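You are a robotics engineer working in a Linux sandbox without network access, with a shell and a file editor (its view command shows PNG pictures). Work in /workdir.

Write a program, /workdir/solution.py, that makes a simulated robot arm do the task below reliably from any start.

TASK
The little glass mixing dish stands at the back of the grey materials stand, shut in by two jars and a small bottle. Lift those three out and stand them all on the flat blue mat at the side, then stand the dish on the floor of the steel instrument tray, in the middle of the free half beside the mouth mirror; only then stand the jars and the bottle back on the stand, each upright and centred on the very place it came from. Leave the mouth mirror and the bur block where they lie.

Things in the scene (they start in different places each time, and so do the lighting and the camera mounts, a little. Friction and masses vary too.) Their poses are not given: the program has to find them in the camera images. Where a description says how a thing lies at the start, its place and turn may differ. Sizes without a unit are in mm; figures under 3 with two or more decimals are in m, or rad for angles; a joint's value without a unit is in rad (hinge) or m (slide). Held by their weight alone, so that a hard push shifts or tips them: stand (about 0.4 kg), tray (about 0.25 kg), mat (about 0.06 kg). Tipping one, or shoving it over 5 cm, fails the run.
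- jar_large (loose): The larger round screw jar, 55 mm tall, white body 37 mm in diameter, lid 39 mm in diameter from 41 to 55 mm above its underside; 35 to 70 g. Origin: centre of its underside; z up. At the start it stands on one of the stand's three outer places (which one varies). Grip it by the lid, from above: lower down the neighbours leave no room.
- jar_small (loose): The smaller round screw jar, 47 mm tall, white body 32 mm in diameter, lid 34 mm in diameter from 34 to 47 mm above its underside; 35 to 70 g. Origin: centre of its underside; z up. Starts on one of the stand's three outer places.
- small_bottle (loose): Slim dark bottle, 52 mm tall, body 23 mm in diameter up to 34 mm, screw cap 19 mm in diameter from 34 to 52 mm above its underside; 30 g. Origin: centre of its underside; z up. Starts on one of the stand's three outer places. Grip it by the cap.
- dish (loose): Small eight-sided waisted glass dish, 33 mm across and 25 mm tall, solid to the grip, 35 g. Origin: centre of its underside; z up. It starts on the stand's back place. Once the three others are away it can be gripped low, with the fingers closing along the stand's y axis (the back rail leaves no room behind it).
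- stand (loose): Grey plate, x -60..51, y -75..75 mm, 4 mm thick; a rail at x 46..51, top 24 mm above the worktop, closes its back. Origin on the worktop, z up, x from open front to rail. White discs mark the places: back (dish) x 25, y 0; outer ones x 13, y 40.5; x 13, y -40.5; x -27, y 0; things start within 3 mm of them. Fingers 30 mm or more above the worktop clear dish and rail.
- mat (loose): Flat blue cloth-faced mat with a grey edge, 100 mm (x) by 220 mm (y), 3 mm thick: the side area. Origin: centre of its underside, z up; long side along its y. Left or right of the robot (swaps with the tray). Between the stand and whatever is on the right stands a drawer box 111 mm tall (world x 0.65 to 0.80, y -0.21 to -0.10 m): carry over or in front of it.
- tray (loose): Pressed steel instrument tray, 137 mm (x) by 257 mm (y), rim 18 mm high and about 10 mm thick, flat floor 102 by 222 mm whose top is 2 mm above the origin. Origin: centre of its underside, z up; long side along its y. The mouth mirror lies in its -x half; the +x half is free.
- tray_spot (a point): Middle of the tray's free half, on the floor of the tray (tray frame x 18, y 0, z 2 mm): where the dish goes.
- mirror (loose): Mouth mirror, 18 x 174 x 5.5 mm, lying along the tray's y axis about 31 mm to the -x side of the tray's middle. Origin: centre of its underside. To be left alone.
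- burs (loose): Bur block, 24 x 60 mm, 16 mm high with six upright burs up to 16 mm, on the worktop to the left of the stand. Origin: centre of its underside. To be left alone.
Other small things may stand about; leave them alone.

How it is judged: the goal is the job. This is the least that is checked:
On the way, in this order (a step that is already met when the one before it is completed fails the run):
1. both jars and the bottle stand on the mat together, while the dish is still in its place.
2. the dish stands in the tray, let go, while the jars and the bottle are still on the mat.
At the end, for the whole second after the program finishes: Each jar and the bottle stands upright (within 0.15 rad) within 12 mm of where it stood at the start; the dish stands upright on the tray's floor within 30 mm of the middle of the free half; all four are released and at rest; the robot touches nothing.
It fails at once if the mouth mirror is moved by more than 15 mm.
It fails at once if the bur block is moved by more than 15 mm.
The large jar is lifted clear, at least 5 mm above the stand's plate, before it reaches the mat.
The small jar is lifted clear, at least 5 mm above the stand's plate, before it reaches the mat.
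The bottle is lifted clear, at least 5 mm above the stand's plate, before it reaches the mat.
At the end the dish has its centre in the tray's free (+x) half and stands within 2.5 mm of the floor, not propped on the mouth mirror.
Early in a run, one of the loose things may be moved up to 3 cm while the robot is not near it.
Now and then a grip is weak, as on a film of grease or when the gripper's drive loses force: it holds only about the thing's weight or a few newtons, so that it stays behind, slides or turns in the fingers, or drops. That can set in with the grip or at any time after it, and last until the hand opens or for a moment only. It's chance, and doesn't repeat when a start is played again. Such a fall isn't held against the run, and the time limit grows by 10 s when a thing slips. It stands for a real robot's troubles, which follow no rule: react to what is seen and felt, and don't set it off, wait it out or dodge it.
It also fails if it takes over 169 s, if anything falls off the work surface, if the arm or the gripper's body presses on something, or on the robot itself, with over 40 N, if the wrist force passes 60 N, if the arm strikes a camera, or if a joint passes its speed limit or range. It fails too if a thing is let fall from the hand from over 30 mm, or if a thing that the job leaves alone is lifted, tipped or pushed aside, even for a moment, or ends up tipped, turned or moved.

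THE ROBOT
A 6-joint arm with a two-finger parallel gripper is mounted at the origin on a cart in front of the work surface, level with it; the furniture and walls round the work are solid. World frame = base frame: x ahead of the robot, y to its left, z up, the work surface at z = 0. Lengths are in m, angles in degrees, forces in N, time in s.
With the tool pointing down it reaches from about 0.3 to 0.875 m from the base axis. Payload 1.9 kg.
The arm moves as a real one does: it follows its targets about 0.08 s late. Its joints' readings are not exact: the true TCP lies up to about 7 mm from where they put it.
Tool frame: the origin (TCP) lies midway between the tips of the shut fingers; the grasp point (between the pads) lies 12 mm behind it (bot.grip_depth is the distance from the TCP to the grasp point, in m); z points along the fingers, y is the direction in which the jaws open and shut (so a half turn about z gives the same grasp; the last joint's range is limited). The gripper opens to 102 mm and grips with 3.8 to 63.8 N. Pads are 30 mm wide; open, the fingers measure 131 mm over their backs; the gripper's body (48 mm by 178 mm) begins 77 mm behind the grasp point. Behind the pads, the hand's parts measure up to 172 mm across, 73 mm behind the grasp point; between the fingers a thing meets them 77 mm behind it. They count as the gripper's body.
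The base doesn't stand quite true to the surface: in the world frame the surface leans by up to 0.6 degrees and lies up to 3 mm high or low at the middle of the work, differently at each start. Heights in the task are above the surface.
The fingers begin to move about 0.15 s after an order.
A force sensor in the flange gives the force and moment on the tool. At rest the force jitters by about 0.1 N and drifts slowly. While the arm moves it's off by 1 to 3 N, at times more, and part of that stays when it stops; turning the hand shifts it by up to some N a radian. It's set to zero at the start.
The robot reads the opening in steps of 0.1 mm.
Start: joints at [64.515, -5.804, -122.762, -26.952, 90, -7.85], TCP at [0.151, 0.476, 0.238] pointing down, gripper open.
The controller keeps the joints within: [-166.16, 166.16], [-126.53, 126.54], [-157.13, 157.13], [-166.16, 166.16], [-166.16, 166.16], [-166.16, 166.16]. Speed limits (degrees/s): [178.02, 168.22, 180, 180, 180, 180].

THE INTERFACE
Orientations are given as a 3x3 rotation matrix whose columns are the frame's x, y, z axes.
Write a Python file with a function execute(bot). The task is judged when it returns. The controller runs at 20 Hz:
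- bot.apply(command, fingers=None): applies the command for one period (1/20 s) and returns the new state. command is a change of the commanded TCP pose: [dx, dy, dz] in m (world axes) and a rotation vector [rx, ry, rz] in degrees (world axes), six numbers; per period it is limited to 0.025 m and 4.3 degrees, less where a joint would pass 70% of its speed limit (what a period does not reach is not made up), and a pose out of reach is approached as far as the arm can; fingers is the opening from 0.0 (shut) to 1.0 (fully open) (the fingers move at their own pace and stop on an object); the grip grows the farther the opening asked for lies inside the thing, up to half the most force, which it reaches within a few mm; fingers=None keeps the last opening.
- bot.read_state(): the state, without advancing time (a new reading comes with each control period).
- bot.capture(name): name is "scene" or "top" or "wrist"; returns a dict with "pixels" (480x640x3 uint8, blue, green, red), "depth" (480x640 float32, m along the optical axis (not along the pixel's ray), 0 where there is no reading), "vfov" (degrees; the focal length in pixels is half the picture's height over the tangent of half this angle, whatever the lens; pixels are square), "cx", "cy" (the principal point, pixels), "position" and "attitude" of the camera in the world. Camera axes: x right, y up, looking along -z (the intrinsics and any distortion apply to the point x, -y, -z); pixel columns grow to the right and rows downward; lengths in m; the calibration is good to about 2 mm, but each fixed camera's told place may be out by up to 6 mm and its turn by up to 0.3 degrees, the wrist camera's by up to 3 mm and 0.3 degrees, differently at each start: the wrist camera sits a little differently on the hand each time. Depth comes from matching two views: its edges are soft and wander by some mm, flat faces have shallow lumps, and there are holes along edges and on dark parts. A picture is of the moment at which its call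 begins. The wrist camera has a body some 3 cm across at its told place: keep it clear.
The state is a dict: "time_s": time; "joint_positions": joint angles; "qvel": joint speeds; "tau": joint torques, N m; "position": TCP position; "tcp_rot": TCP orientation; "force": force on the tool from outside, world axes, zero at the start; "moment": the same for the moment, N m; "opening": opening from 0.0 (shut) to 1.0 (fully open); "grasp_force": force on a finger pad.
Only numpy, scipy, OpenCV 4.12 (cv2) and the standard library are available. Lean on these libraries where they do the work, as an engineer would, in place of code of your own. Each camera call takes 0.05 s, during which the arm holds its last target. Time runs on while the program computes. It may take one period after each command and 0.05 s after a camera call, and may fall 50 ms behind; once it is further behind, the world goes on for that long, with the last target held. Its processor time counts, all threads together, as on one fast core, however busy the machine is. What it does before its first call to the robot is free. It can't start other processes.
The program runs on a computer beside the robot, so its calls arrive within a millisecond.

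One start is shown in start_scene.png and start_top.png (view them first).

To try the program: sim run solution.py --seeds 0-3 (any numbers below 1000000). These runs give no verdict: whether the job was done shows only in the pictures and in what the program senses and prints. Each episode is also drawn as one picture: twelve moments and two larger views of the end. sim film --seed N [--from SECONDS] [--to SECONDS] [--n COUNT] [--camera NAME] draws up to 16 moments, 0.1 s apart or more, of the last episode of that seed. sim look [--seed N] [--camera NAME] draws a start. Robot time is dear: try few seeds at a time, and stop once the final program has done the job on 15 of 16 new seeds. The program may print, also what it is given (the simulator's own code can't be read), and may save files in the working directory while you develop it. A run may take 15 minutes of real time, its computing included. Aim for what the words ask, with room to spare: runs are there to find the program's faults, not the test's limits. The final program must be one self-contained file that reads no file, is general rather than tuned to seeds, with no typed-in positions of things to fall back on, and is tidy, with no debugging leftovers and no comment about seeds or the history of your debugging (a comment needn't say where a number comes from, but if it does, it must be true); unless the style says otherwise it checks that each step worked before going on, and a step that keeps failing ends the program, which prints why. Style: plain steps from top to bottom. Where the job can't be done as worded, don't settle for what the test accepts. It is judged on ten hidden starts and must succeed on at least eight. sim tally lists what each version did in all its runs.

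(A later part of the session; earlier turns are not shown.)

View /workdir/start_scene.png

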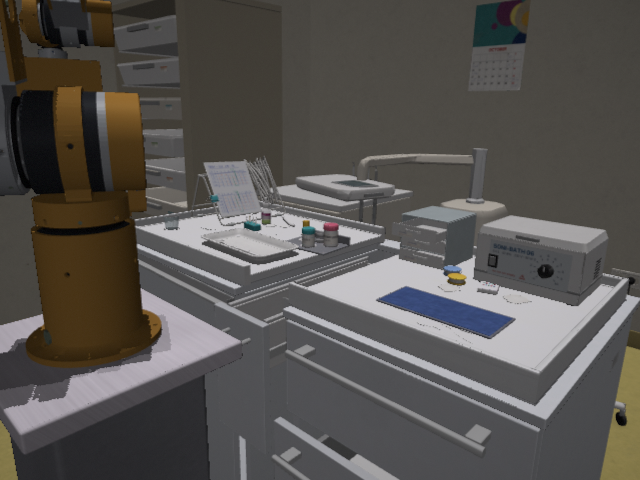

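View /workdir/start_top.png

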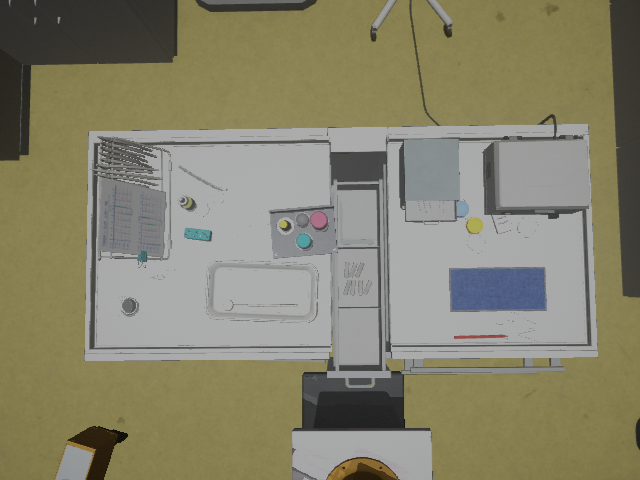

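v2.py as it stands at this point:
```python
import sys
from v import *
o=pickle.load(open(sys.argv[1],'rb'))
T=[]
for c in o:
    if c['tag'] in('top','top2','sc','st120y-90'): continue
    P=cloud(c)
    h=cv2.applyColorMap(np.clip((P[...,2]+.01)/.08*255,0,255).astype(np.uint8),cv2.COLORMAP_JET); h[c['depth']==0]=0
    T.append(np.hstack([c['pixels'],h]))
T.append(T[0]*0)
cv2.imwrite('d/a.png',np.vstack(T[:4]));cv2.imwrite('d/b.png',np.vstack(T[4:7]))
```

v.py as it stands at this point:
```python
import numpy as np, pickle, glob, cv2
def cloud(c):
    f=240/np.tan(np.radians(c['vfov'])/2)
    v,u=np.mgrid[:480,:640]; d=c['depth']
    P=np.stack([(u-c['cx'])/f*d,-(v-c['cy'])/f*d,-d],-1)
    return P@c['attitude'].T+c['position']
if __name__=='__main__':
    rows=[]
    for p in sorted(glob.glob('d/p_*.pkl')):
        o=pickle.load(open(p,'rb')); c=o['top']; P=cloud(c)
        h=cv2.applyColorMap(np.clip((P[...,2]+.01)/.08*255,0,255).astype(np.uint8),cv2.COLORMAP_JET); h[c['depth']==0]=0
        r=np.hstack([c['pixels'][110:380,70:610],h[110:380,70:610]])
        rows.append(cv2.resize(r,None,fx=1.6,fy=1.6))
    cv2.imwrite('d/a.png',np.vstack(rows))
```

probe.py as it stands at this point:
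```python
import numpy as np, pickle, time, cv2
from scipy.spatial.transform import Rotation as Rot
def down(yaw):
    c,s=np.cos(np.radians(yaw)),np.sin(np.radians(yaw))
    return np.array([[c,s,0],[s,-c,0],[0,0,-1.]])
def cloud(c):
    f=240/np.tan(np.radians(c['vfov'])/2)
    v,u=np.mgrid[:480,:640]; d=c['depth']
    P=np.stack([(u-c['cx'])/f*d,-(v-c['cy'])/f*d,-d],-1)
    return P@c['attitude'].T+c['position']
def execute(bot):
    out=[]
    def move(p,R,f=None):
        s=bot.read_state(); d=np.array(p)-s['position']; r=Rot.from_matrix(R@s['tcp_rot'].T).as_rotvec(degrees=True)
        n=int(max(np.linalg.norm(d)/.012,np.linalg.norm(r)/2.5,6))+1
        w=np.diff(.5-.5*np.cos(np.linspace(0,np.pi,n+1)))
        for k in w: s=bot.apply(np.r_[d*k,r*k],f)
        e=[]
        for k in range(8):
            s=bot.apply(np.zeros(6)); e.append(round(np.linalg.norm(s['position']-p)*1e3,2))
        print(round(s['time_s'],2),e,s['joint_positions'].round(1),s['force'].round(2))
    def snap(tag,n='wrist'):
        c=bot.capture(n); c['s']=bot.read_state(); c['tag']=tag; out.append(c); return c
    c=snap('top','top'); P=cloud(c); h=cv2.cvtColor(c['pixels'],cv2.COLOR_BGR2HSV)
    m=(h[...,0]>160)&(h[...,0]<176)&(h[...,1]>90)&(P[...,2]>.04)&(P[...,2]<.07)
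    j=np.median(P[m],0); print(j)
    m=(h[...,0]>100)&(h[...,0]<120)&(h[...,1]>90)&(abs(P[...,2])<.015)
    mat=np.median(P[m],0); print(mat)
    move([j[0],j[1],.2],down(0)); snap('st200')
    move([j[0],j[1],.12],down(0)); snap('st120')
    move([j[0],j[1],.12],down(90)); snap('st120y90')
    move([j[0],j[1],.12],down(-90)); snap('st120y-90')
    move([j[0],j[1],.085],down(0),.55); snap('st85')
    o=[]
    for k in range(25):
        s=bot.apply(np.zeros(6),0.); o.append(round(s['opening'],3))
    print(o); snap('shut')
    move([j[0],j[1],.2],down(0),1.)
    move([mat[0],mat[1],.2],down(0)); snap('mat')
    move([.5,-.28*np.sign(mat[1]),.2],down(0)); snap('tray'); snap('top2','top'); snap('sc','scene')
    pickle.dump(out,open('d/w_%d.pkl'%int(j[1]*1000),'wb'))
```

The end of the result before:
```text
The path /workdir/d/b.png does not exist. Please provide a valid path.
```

```bash
cd /workdir; python3 - <<'E'
s=open('probe.py').read()
s=s.replace("""n=int(max(np.linalg.norm(d)/.012,np.linalg.norm(r)/2.5,6))+1
        w=np.diff(.5-.5*np.cos(np.linspace(0,np.pi,n+1)))""","""D=np.linalg.norm(d);n=int(20*max(1.875*D/.35,np.sqrt(5.77*D/.8),1.875*np.linalg.norm(r)/70,.3))+1
        t=np.linspace(0,1,n+1);w=np.diff(t**3*(10-15*t+6*t*t))""")
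s=s.replace("e.append(round(np.linalg.norm(s['position']-p)*1e3,2))","e.append(round(float(np.linalg.norm(s['position']-p))*1e3,2))")
s=s.replace("    def snap","        assert e[-1]<10\n    def snap")
s=s.replace("    move([j[0],j[1],.12],down(-90))","    move([j[0],j[1],.12],down(0));move([j[0],j[1],.12],down(-90))")
open('probe.py','w').write(s)
E
sim run probe.py --seeds 5; python3 v2.py $(ls d/w_*|head -1)
```

View /workdir/d/a.png

View /workdir/d/b.png

```text
seed 5: ran (27.2 s)
  peaks (forces smoothed over 0.04 s; joint_speed as a share of its limit): {'wrist_N': 1.13, 'joint_speed': 0.38}
  printed:
    [0.64177353 0.16254653 0.05286812]
    [ 0.49877776 -0.30256772 -0.00456535]
    3.6 [0.63, 0.65, 0.66, 0.66, 0.68, 0.63, 0.56, 0.45] [  8.3  22.2 -97.3 -29.5  90.    8.3] [ 2.11 -1.28 -0.37]
    4.85 [1.82, 1.0, 0.28, 0.41, 0.69, 0.71, 0.73, 0.7] [   8.3   29.7 -101.4  -41.1   90.     8.3] [ 3.35 -1.55  0.02]
    7.75 [0.63, 0.65, 0.67, 0.64, 0.65, 0.64, 0.68, 0.68] [   8.3   29.8 -101.4  -41.2   89.9  -81.7] [-0.55 -0.86 -0.44]
    10.65 [0.74, 0.69, 0.63, 0.61, 0.58, 0.46, 0.44, 0.4] [   8.3   29.8 -101.4  -41.1   90.     8.3] [ 3.13 -1.02 -0.45]
    13.5 [0.36, 0.39, 0.35, 0.36, 0.36, 0.36, 0.36, 0.36] [   8.3   29.8 -101.3  -41.1   90.    98.3] [ 2.35 -4.59 -0.34]
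    16.4 [0.46, 0.42, 0.41, 0.37, 0.39, 0.37, 0.34, 0.35] [   8.3   33.7 -102.2  -46.    90.     8.3] [ 2.71 -1.44  0.08]
    [0.549, 0.549, 0.549, 0.486, 0.368, 0.232, 0.095, 0.033, 0.012, 0.004, 0.004, 0.004, 0.004, 0.004, 0.004, 0.004, 0.004, 0.004, 0.004, 0.004, 0.004, 0.004, 0.004, 0.004, 0.004]
    19.1 [0.97, 0.33, 0.31, 0.67, 0.84, 0.86, 0.85, 0.88] [  8.3  22.3 -97.3 -29.5  90.    8.3] [ 3.02 -1.32  0.49]
    22.15 [1.14, 1.13, 1.18, 1.15, 1.18, 1.18, 1.11, 1.03] [ -37.9   10.9 -112.2  -33.1   90.1  -38. ] [ 3.03 -0.33  0.21]
    25.75 [0.54, 0.53, 0.54, 0.53, 0.53, 0.49, 0.38, 0.3] [  22.4    9.4 -114.1  -33.5   90.    22.4] [ 2.4  -1.27 -0.07]
seed 5 drawn, picture: /workdir/pics/film_7_5.png
1 run
```

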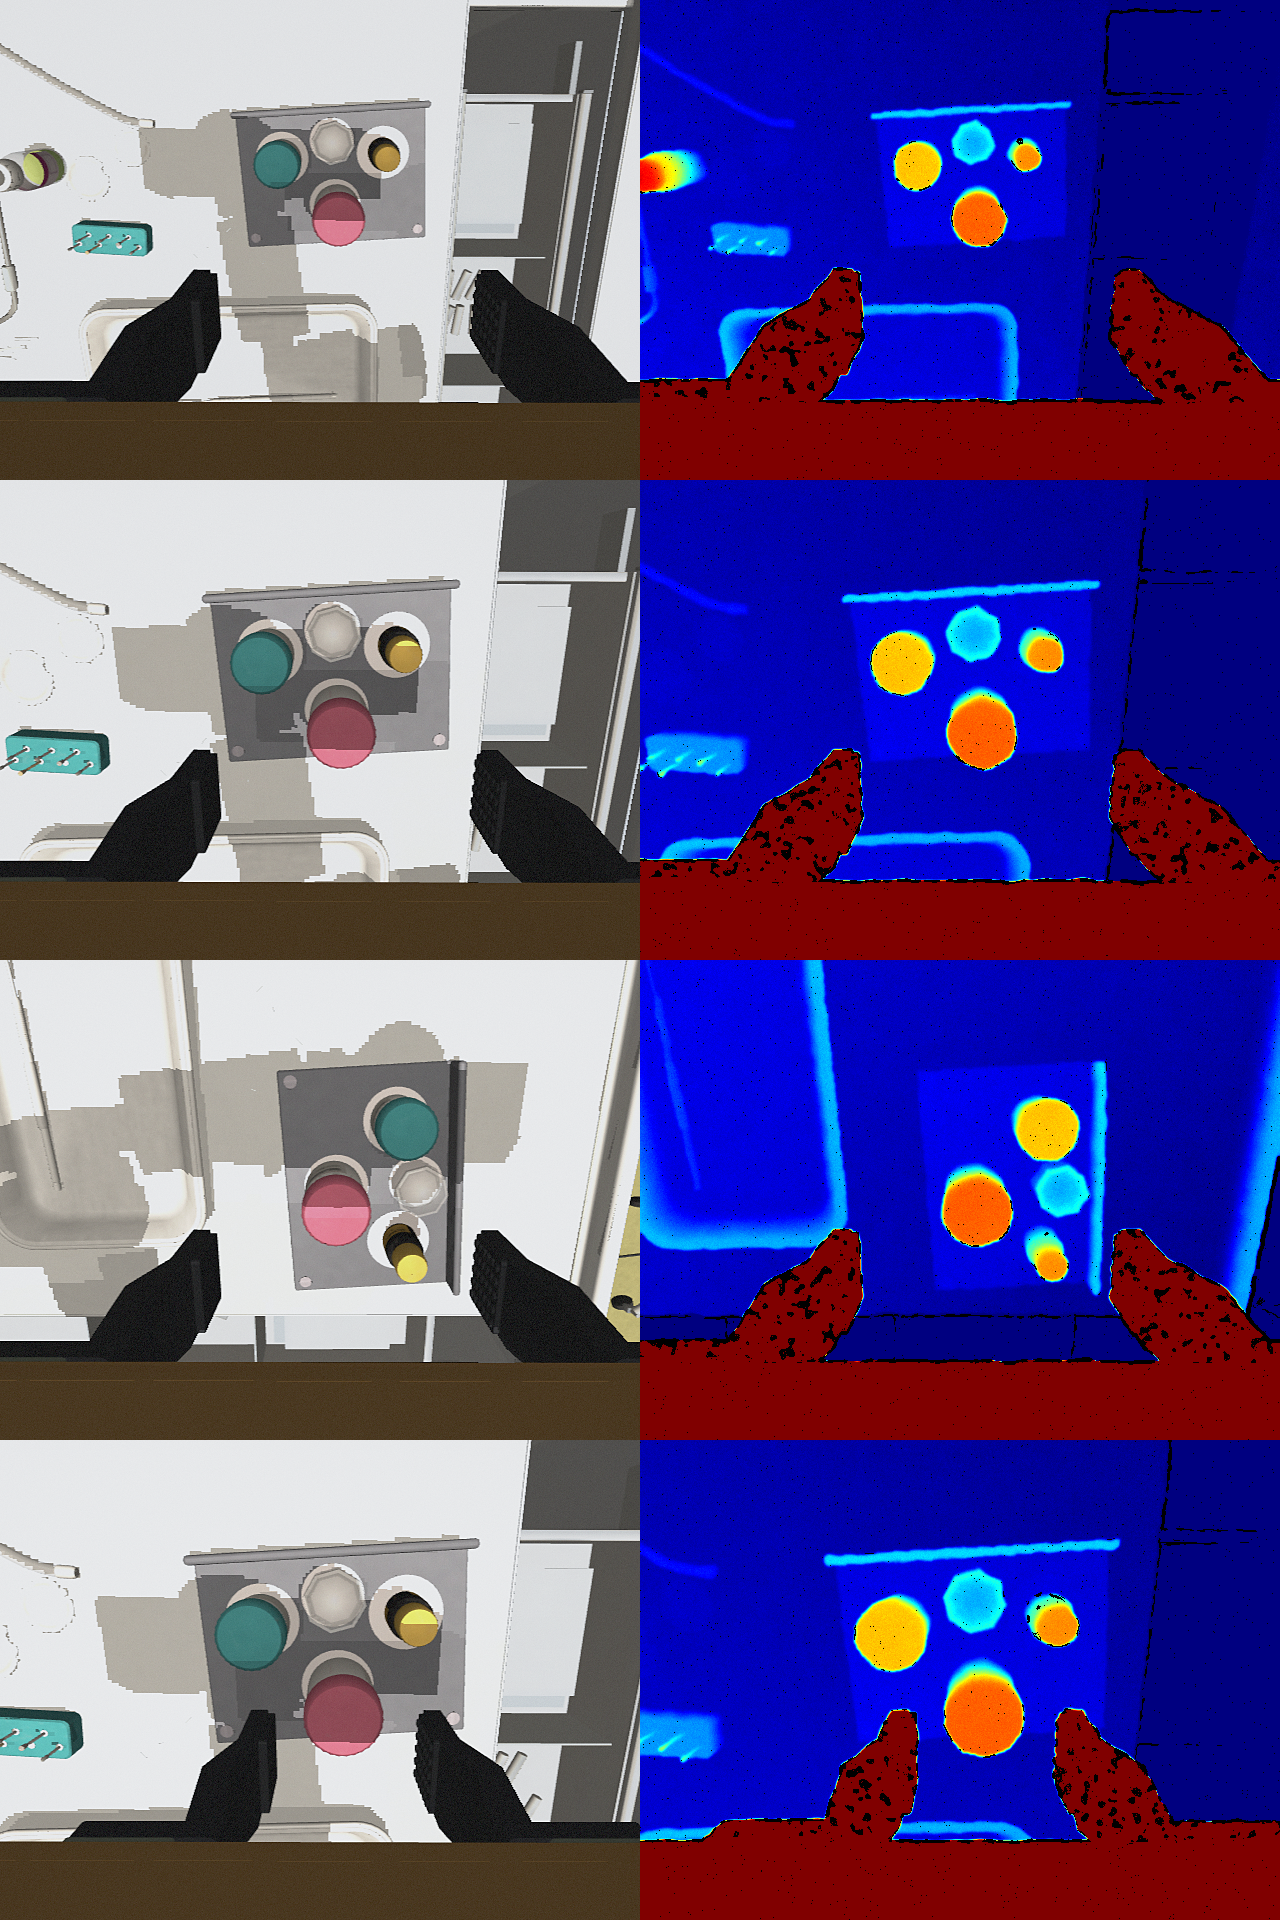

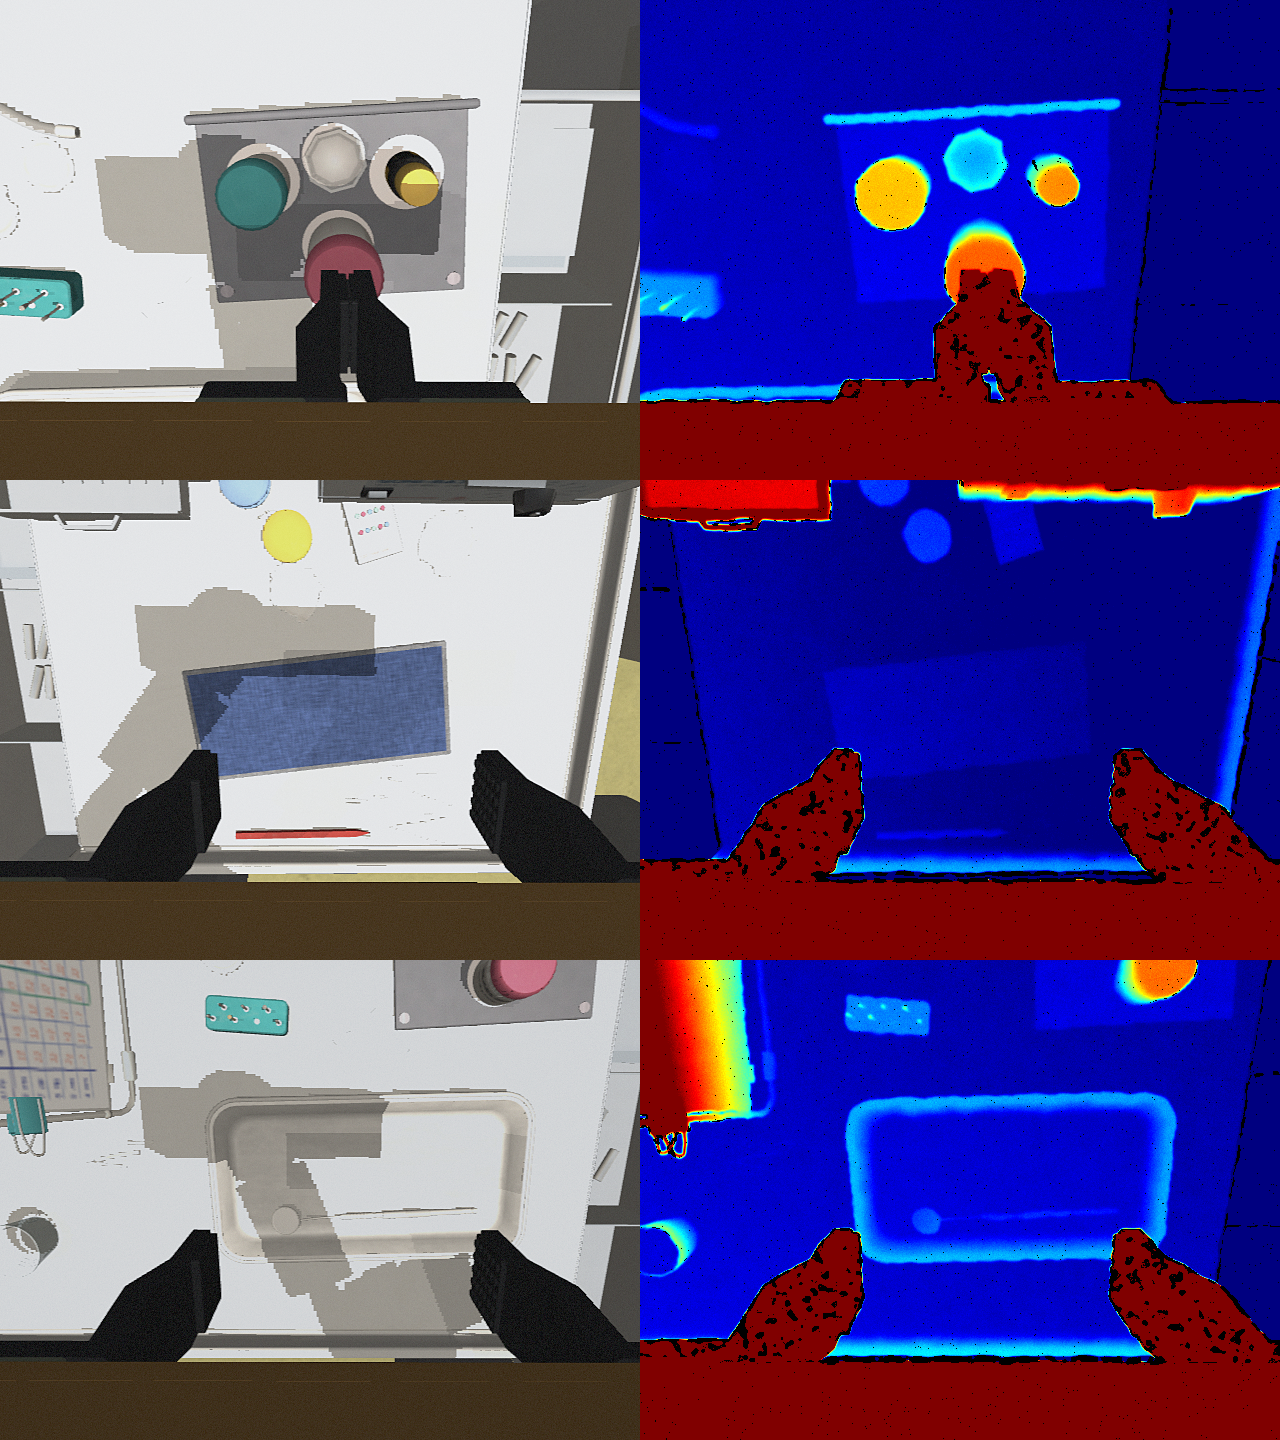

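```bash
cd /workdir; cat > v3.py <<'E'
from v import *
np.set_printoptions(precision=1,suppress=True,linewidth=150)
o=pickle.load(open(glob.glob('d/w_*')[0],'rb'))
for c in o:
    P=cloud(c); h=cv2.cvtColor(c['pixels'],cv2.COLOR_BGR2HSV)
    print(c['tag'], c['s']['position']*1e3)
    m=(abs(P[...,2])<.012)&(c['depth']>0)&(h[...,2]>120)
    Q=P[m]; 
    for k in range(6):
        A=np.c_[Q[:,:2]-[.64,.16],np.ones(len(Q))]; w=np.linalg.lstsq(A,Q[:,2],rcond=None)[0]; r=Q[:,2]-A@w; Q=Q[abs(r)<2*r.std()]
    print('  plane',w*1e3,r.std()*1e3)
    for n,lo,hi in(('pink',160,180),('teal',78,95),('yel',15,33)):
        m=(h[...,0]>=lo)&(h[...,0]<=hi)&(h[...,1]>90)&(P[...,2]>.035)&(P[...,2]<.07)&(np.linalg.norm(P[...,:2]-[.66,.16],axis=-1)<.08)
        if m.sum()<20: continue
        z=np.median(P[m][:,2]); m&=abs(P[...,2]-z)<.002
        print('  ',n,m.sum(),P[m].mean(0)*1e3,np.median(h[m],0),np.percentile(h[m],[3,97],axis=0).ravel(), cv2.minEnclosingCircle(P[m][:,:2].astype('f')*1e3))
c=[c for c in o if c['tag']=='st120'][0]
T=[]
for tag in('st120','st85','shut'):
  c=[c for c in o if c['tag']==tag][0]
  P=(cloud(c)-c['s']['position'])@c['s']['tcp_rot']
  print((c['position']-c['s']['position'])@c['s']['tcp_rot']*1e3)
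  m=(c['depth']>0)&(P[...,2]<.015)&(c['pixels'].max(-1)<50)
  Q=P[m]*1e3
  im=np.full((600,1600,3),255,np.uint8)
  for q in Q:
    cv2.circle(im,(int(500+q[1]*6),int(520+q[2]*6)),0,(0,0,0)); cv2.circle(im,(int(1300+q[0]*6),int(520+q[2]*6)),0,(0,0,0))
  cv2.line(im,(0,520),(1600,520),(0,0,255));cv2.line(im,(500,0),(500,600),(0,0,255));cv2.line(im,(1300,0),(1300,600),(0,0,255))
  T.append(im)
cv2.imwrite('d/a.png',np.vstack(T))
E
python3 v3.py
```

View /workdir/d/a.png

View /workdir/pics/film_7_5.png

```text
top [151.4 476.3 238.3]
  plane [-1.   8.4 -2.8] 2.7106403941638875
   pink 52 [640.3 162.5  52.3] [170.  96. 172.] [170.   91.5 122.4 175.  122.  173. ] ((638.473876953125, 162.23587036132812), 17.608192443847656)
   teal 45 [683.5 207.7  43.6] [ 90. 139. 157.] [ 89.  136.  153.3  90.  141.  158. ] ((682.1112670898438, 208.5238800048828), 13.745064735412598)
   yel 12 [687.9 127.9  42.5] [ 30.5 152.5 175.5] [ 28.3 143.  154.6  31.  157.  178. ] ((688.0150146484375, 128.52769470214844), 7.20548152923584)
st200 [641.8 162.8 200.2]
  plane [-12.4   9.   -6.4] 0.7295415807054534
   pink 1867 [641.8 160.9  52.2] [174. 115. 145.] [173. 104. 114. 176. 128. 227.] ((641.10546875, 161.12347412109375), 18.696741104125977)
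   teal 1455 [679.2 204.7  44.3] [ 89. 123. 121.] [ 87. 115.  80.  90. 133. 127.] ((678.6460571289062, 204.7940673828125), 15.946645736694336)
   yel 409 [685.6 127.6  48.3] [ 20. 155. 177.] [ 20.  147.  102.5  21.  161.  194. ] ((685.4817504882812, 127.2485580444336), 8.58936595916748)
st120 [642.  162.4 120.6]
  plane [-11.5   9.   -6.3] 0.6295634048396495
   pink 3204 [642.7 160.6  52.5] [175. 120. 140.] [173. 107. 110. 176. 129. 226.] ((641.7684936523438, 160.27252197265625), 19.021778106689453)
   teal 2536 [680.4 204.4  44.5] [ 89. 123. 122.] [ 87. 114.  83.  90. 132. 129.] ((679.8961181640625, 204.39544677734375), 16.27069091796875)
   yel 769 [685.7 127.3  48.4] [ 20. 155. 179.] [ 19.  130.  141.1  31.  164.  242. ] ((685.3191528320312, 126.9693603515625), 8.95431137084961)
st120y90 [641.6 162.6 119.3]
  plane [-16.6  12.1  -6.1] 0.803191369843585
   pink 3204 [640.9 165.   52.5] [174. 111. 225.] [171.   92.  127.1 176.  128.  230. ] ((640.6287231445312, 164.377197265625), 18.702852249145508)
   teal 2606 [678.1 208.6  44.4] [ 89. 123. 124.] [ 87. 114.  92.  90. 132. 131.] ((677.9282836914062, 207.91993713378906), 16.24026870727539)
   yel 574 [683.6 131.4  48.3] [ 27. 139. 230.] [ 20. 132. 101.  29. 159. 240.] ((684.3901977539062, 130.56878662109375), 8.893611907958984)
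st120y-90 [641.9 162.2 120.1]
  plane [-14.1   9.2  -6.2] 0.7692465022199522
   pink 3296 [638.2 158.7  52.5] [174. 116. 213.] [172. 102. 143. 176. 128. 218.] ((638.423095703125, 159.34780883789062), 19.00767707824707)
   teal 2034 [676.2 202.5  44.3] [ 89. 123. 110.] [ 87. 112.  75.  91. 135. 115.] ((676.0973510742188, 203.2205352783203), 16.62899398803711)
   yel 776 [681.6 124.9  48.7] [ 26. 145. 217.] [ 20. 130. 122.  30. 161. 226.] ((681.817138671875, 125.28045654296875), 8.817033767700195)
st85 [641.9 162.2  85.1]
  plane [-10.7   8.9  -6.3] 0.5811798730173822
   pink 4250 [642.7 160.8  52.5] [175. 120. 142.] [173. 108. 115. 176. 128. 229.] ((641.8409423828125, 160.8890838623047), 18.748092651367188)
   teal 3414 [680.6 204.3  44.5] [ 89. 123. 124.] [ 87. 114.  85.  90. 131. 131.] ((680.3635864257812, 204.8284149169922), 16.39431381225586)
   yel 1057 [685.8 127.6  48.6] [ 21. 152. 184.] [ 19.  124.7 122.7  31.  162.  246. ] ((685.3893432617188, 127.16226196289062), 9.029142379760742)
shut [641.8 162.5  85. ]
  plane [-10.7   8.9  -6.3] 0.5782892848964272
   pink 1926 [650.3 162.   52.3] [175. 120. 141.] [174. 113. 109. 176. 129. 148.] ((642.4073486328125, 160.94097900390625), 18.43861961364746)
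   teal 3440 [680.8 204.5  44.5] [ 89. 123. 124.] [ 87. 114.  86.  90. 132. 131.] ((680.4207763671875, 204.84776306152344), 16.254993438720703)
   yel 1052 [685.8 127.6  48.6] [ 21. 152. 184.] [ 19.  125.  125.5  31.  161.  245. ] ((685.3936767578125, 127.26007080078125), 8.907268524169922)
mat [ 499.2 -302.3  200.9]
  plane [-7.3 13.9 -4.2] 0.899283946954071
tray [499.9 279.7 200. ]
  plane [-11.7   4.9  -7. ] 0.8936971711135158
   pink 1583 [633.7 160.5  51.4] [173. 105. 201.] [172.   98.  138.5 175.  128.  206. ] ((639.9461059570312, 159.64480590820312), 18.708328247070312)
top2 [499.9 279.8 200. ]
  plane [-0.9  8.1 -2.9] 2.7241531232434792
   pink 45 [642.  166.5  52.7] [170.  94. 176.] [169.   91.  152.3 173.  109.4 177. ] ((640.71240234375, 163.8537139892578), 16.99554443359375)
   teal 38 [682.2 207.   44.2] [ 90. 137. 161.] [ 89.  135.  154.4  90.  140.  164. ] ((681.2886962890625, 206.35153198242188), 13.333352088928223)
   yel 8 [684.  129.8  43.3] [ 30.5 151.5 180. ] [ 23.3 147.2 100.6  31.  190.6 181.8] ((685.2445068359375, 130.57614135742188), 7.034468650817871)
sc [499.9 279.8 200. ]
  plane [-0.7  8.2  0.2] 1.0875958917492226
   pink 24 [641.4 163.2  49.7] [174.  136.  135.5] [173.  119.2 123.4 175.  138.3 214. ] ((644.903564453125, 169.46405029296875), 28.801450729370117)
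   yel 7 [689.  133.1  40.9] [ 21. 181. 113.] [ 20.  172.5 107.5  21.  182.6 124.9] ((700.0856323242188, 137.87925720214844), 22.120384216308594)
[  80.5   -6.7 -171.2]
[  80.5   -6.7 -171.1]
[  80.5   -6.7 -171.1]
```

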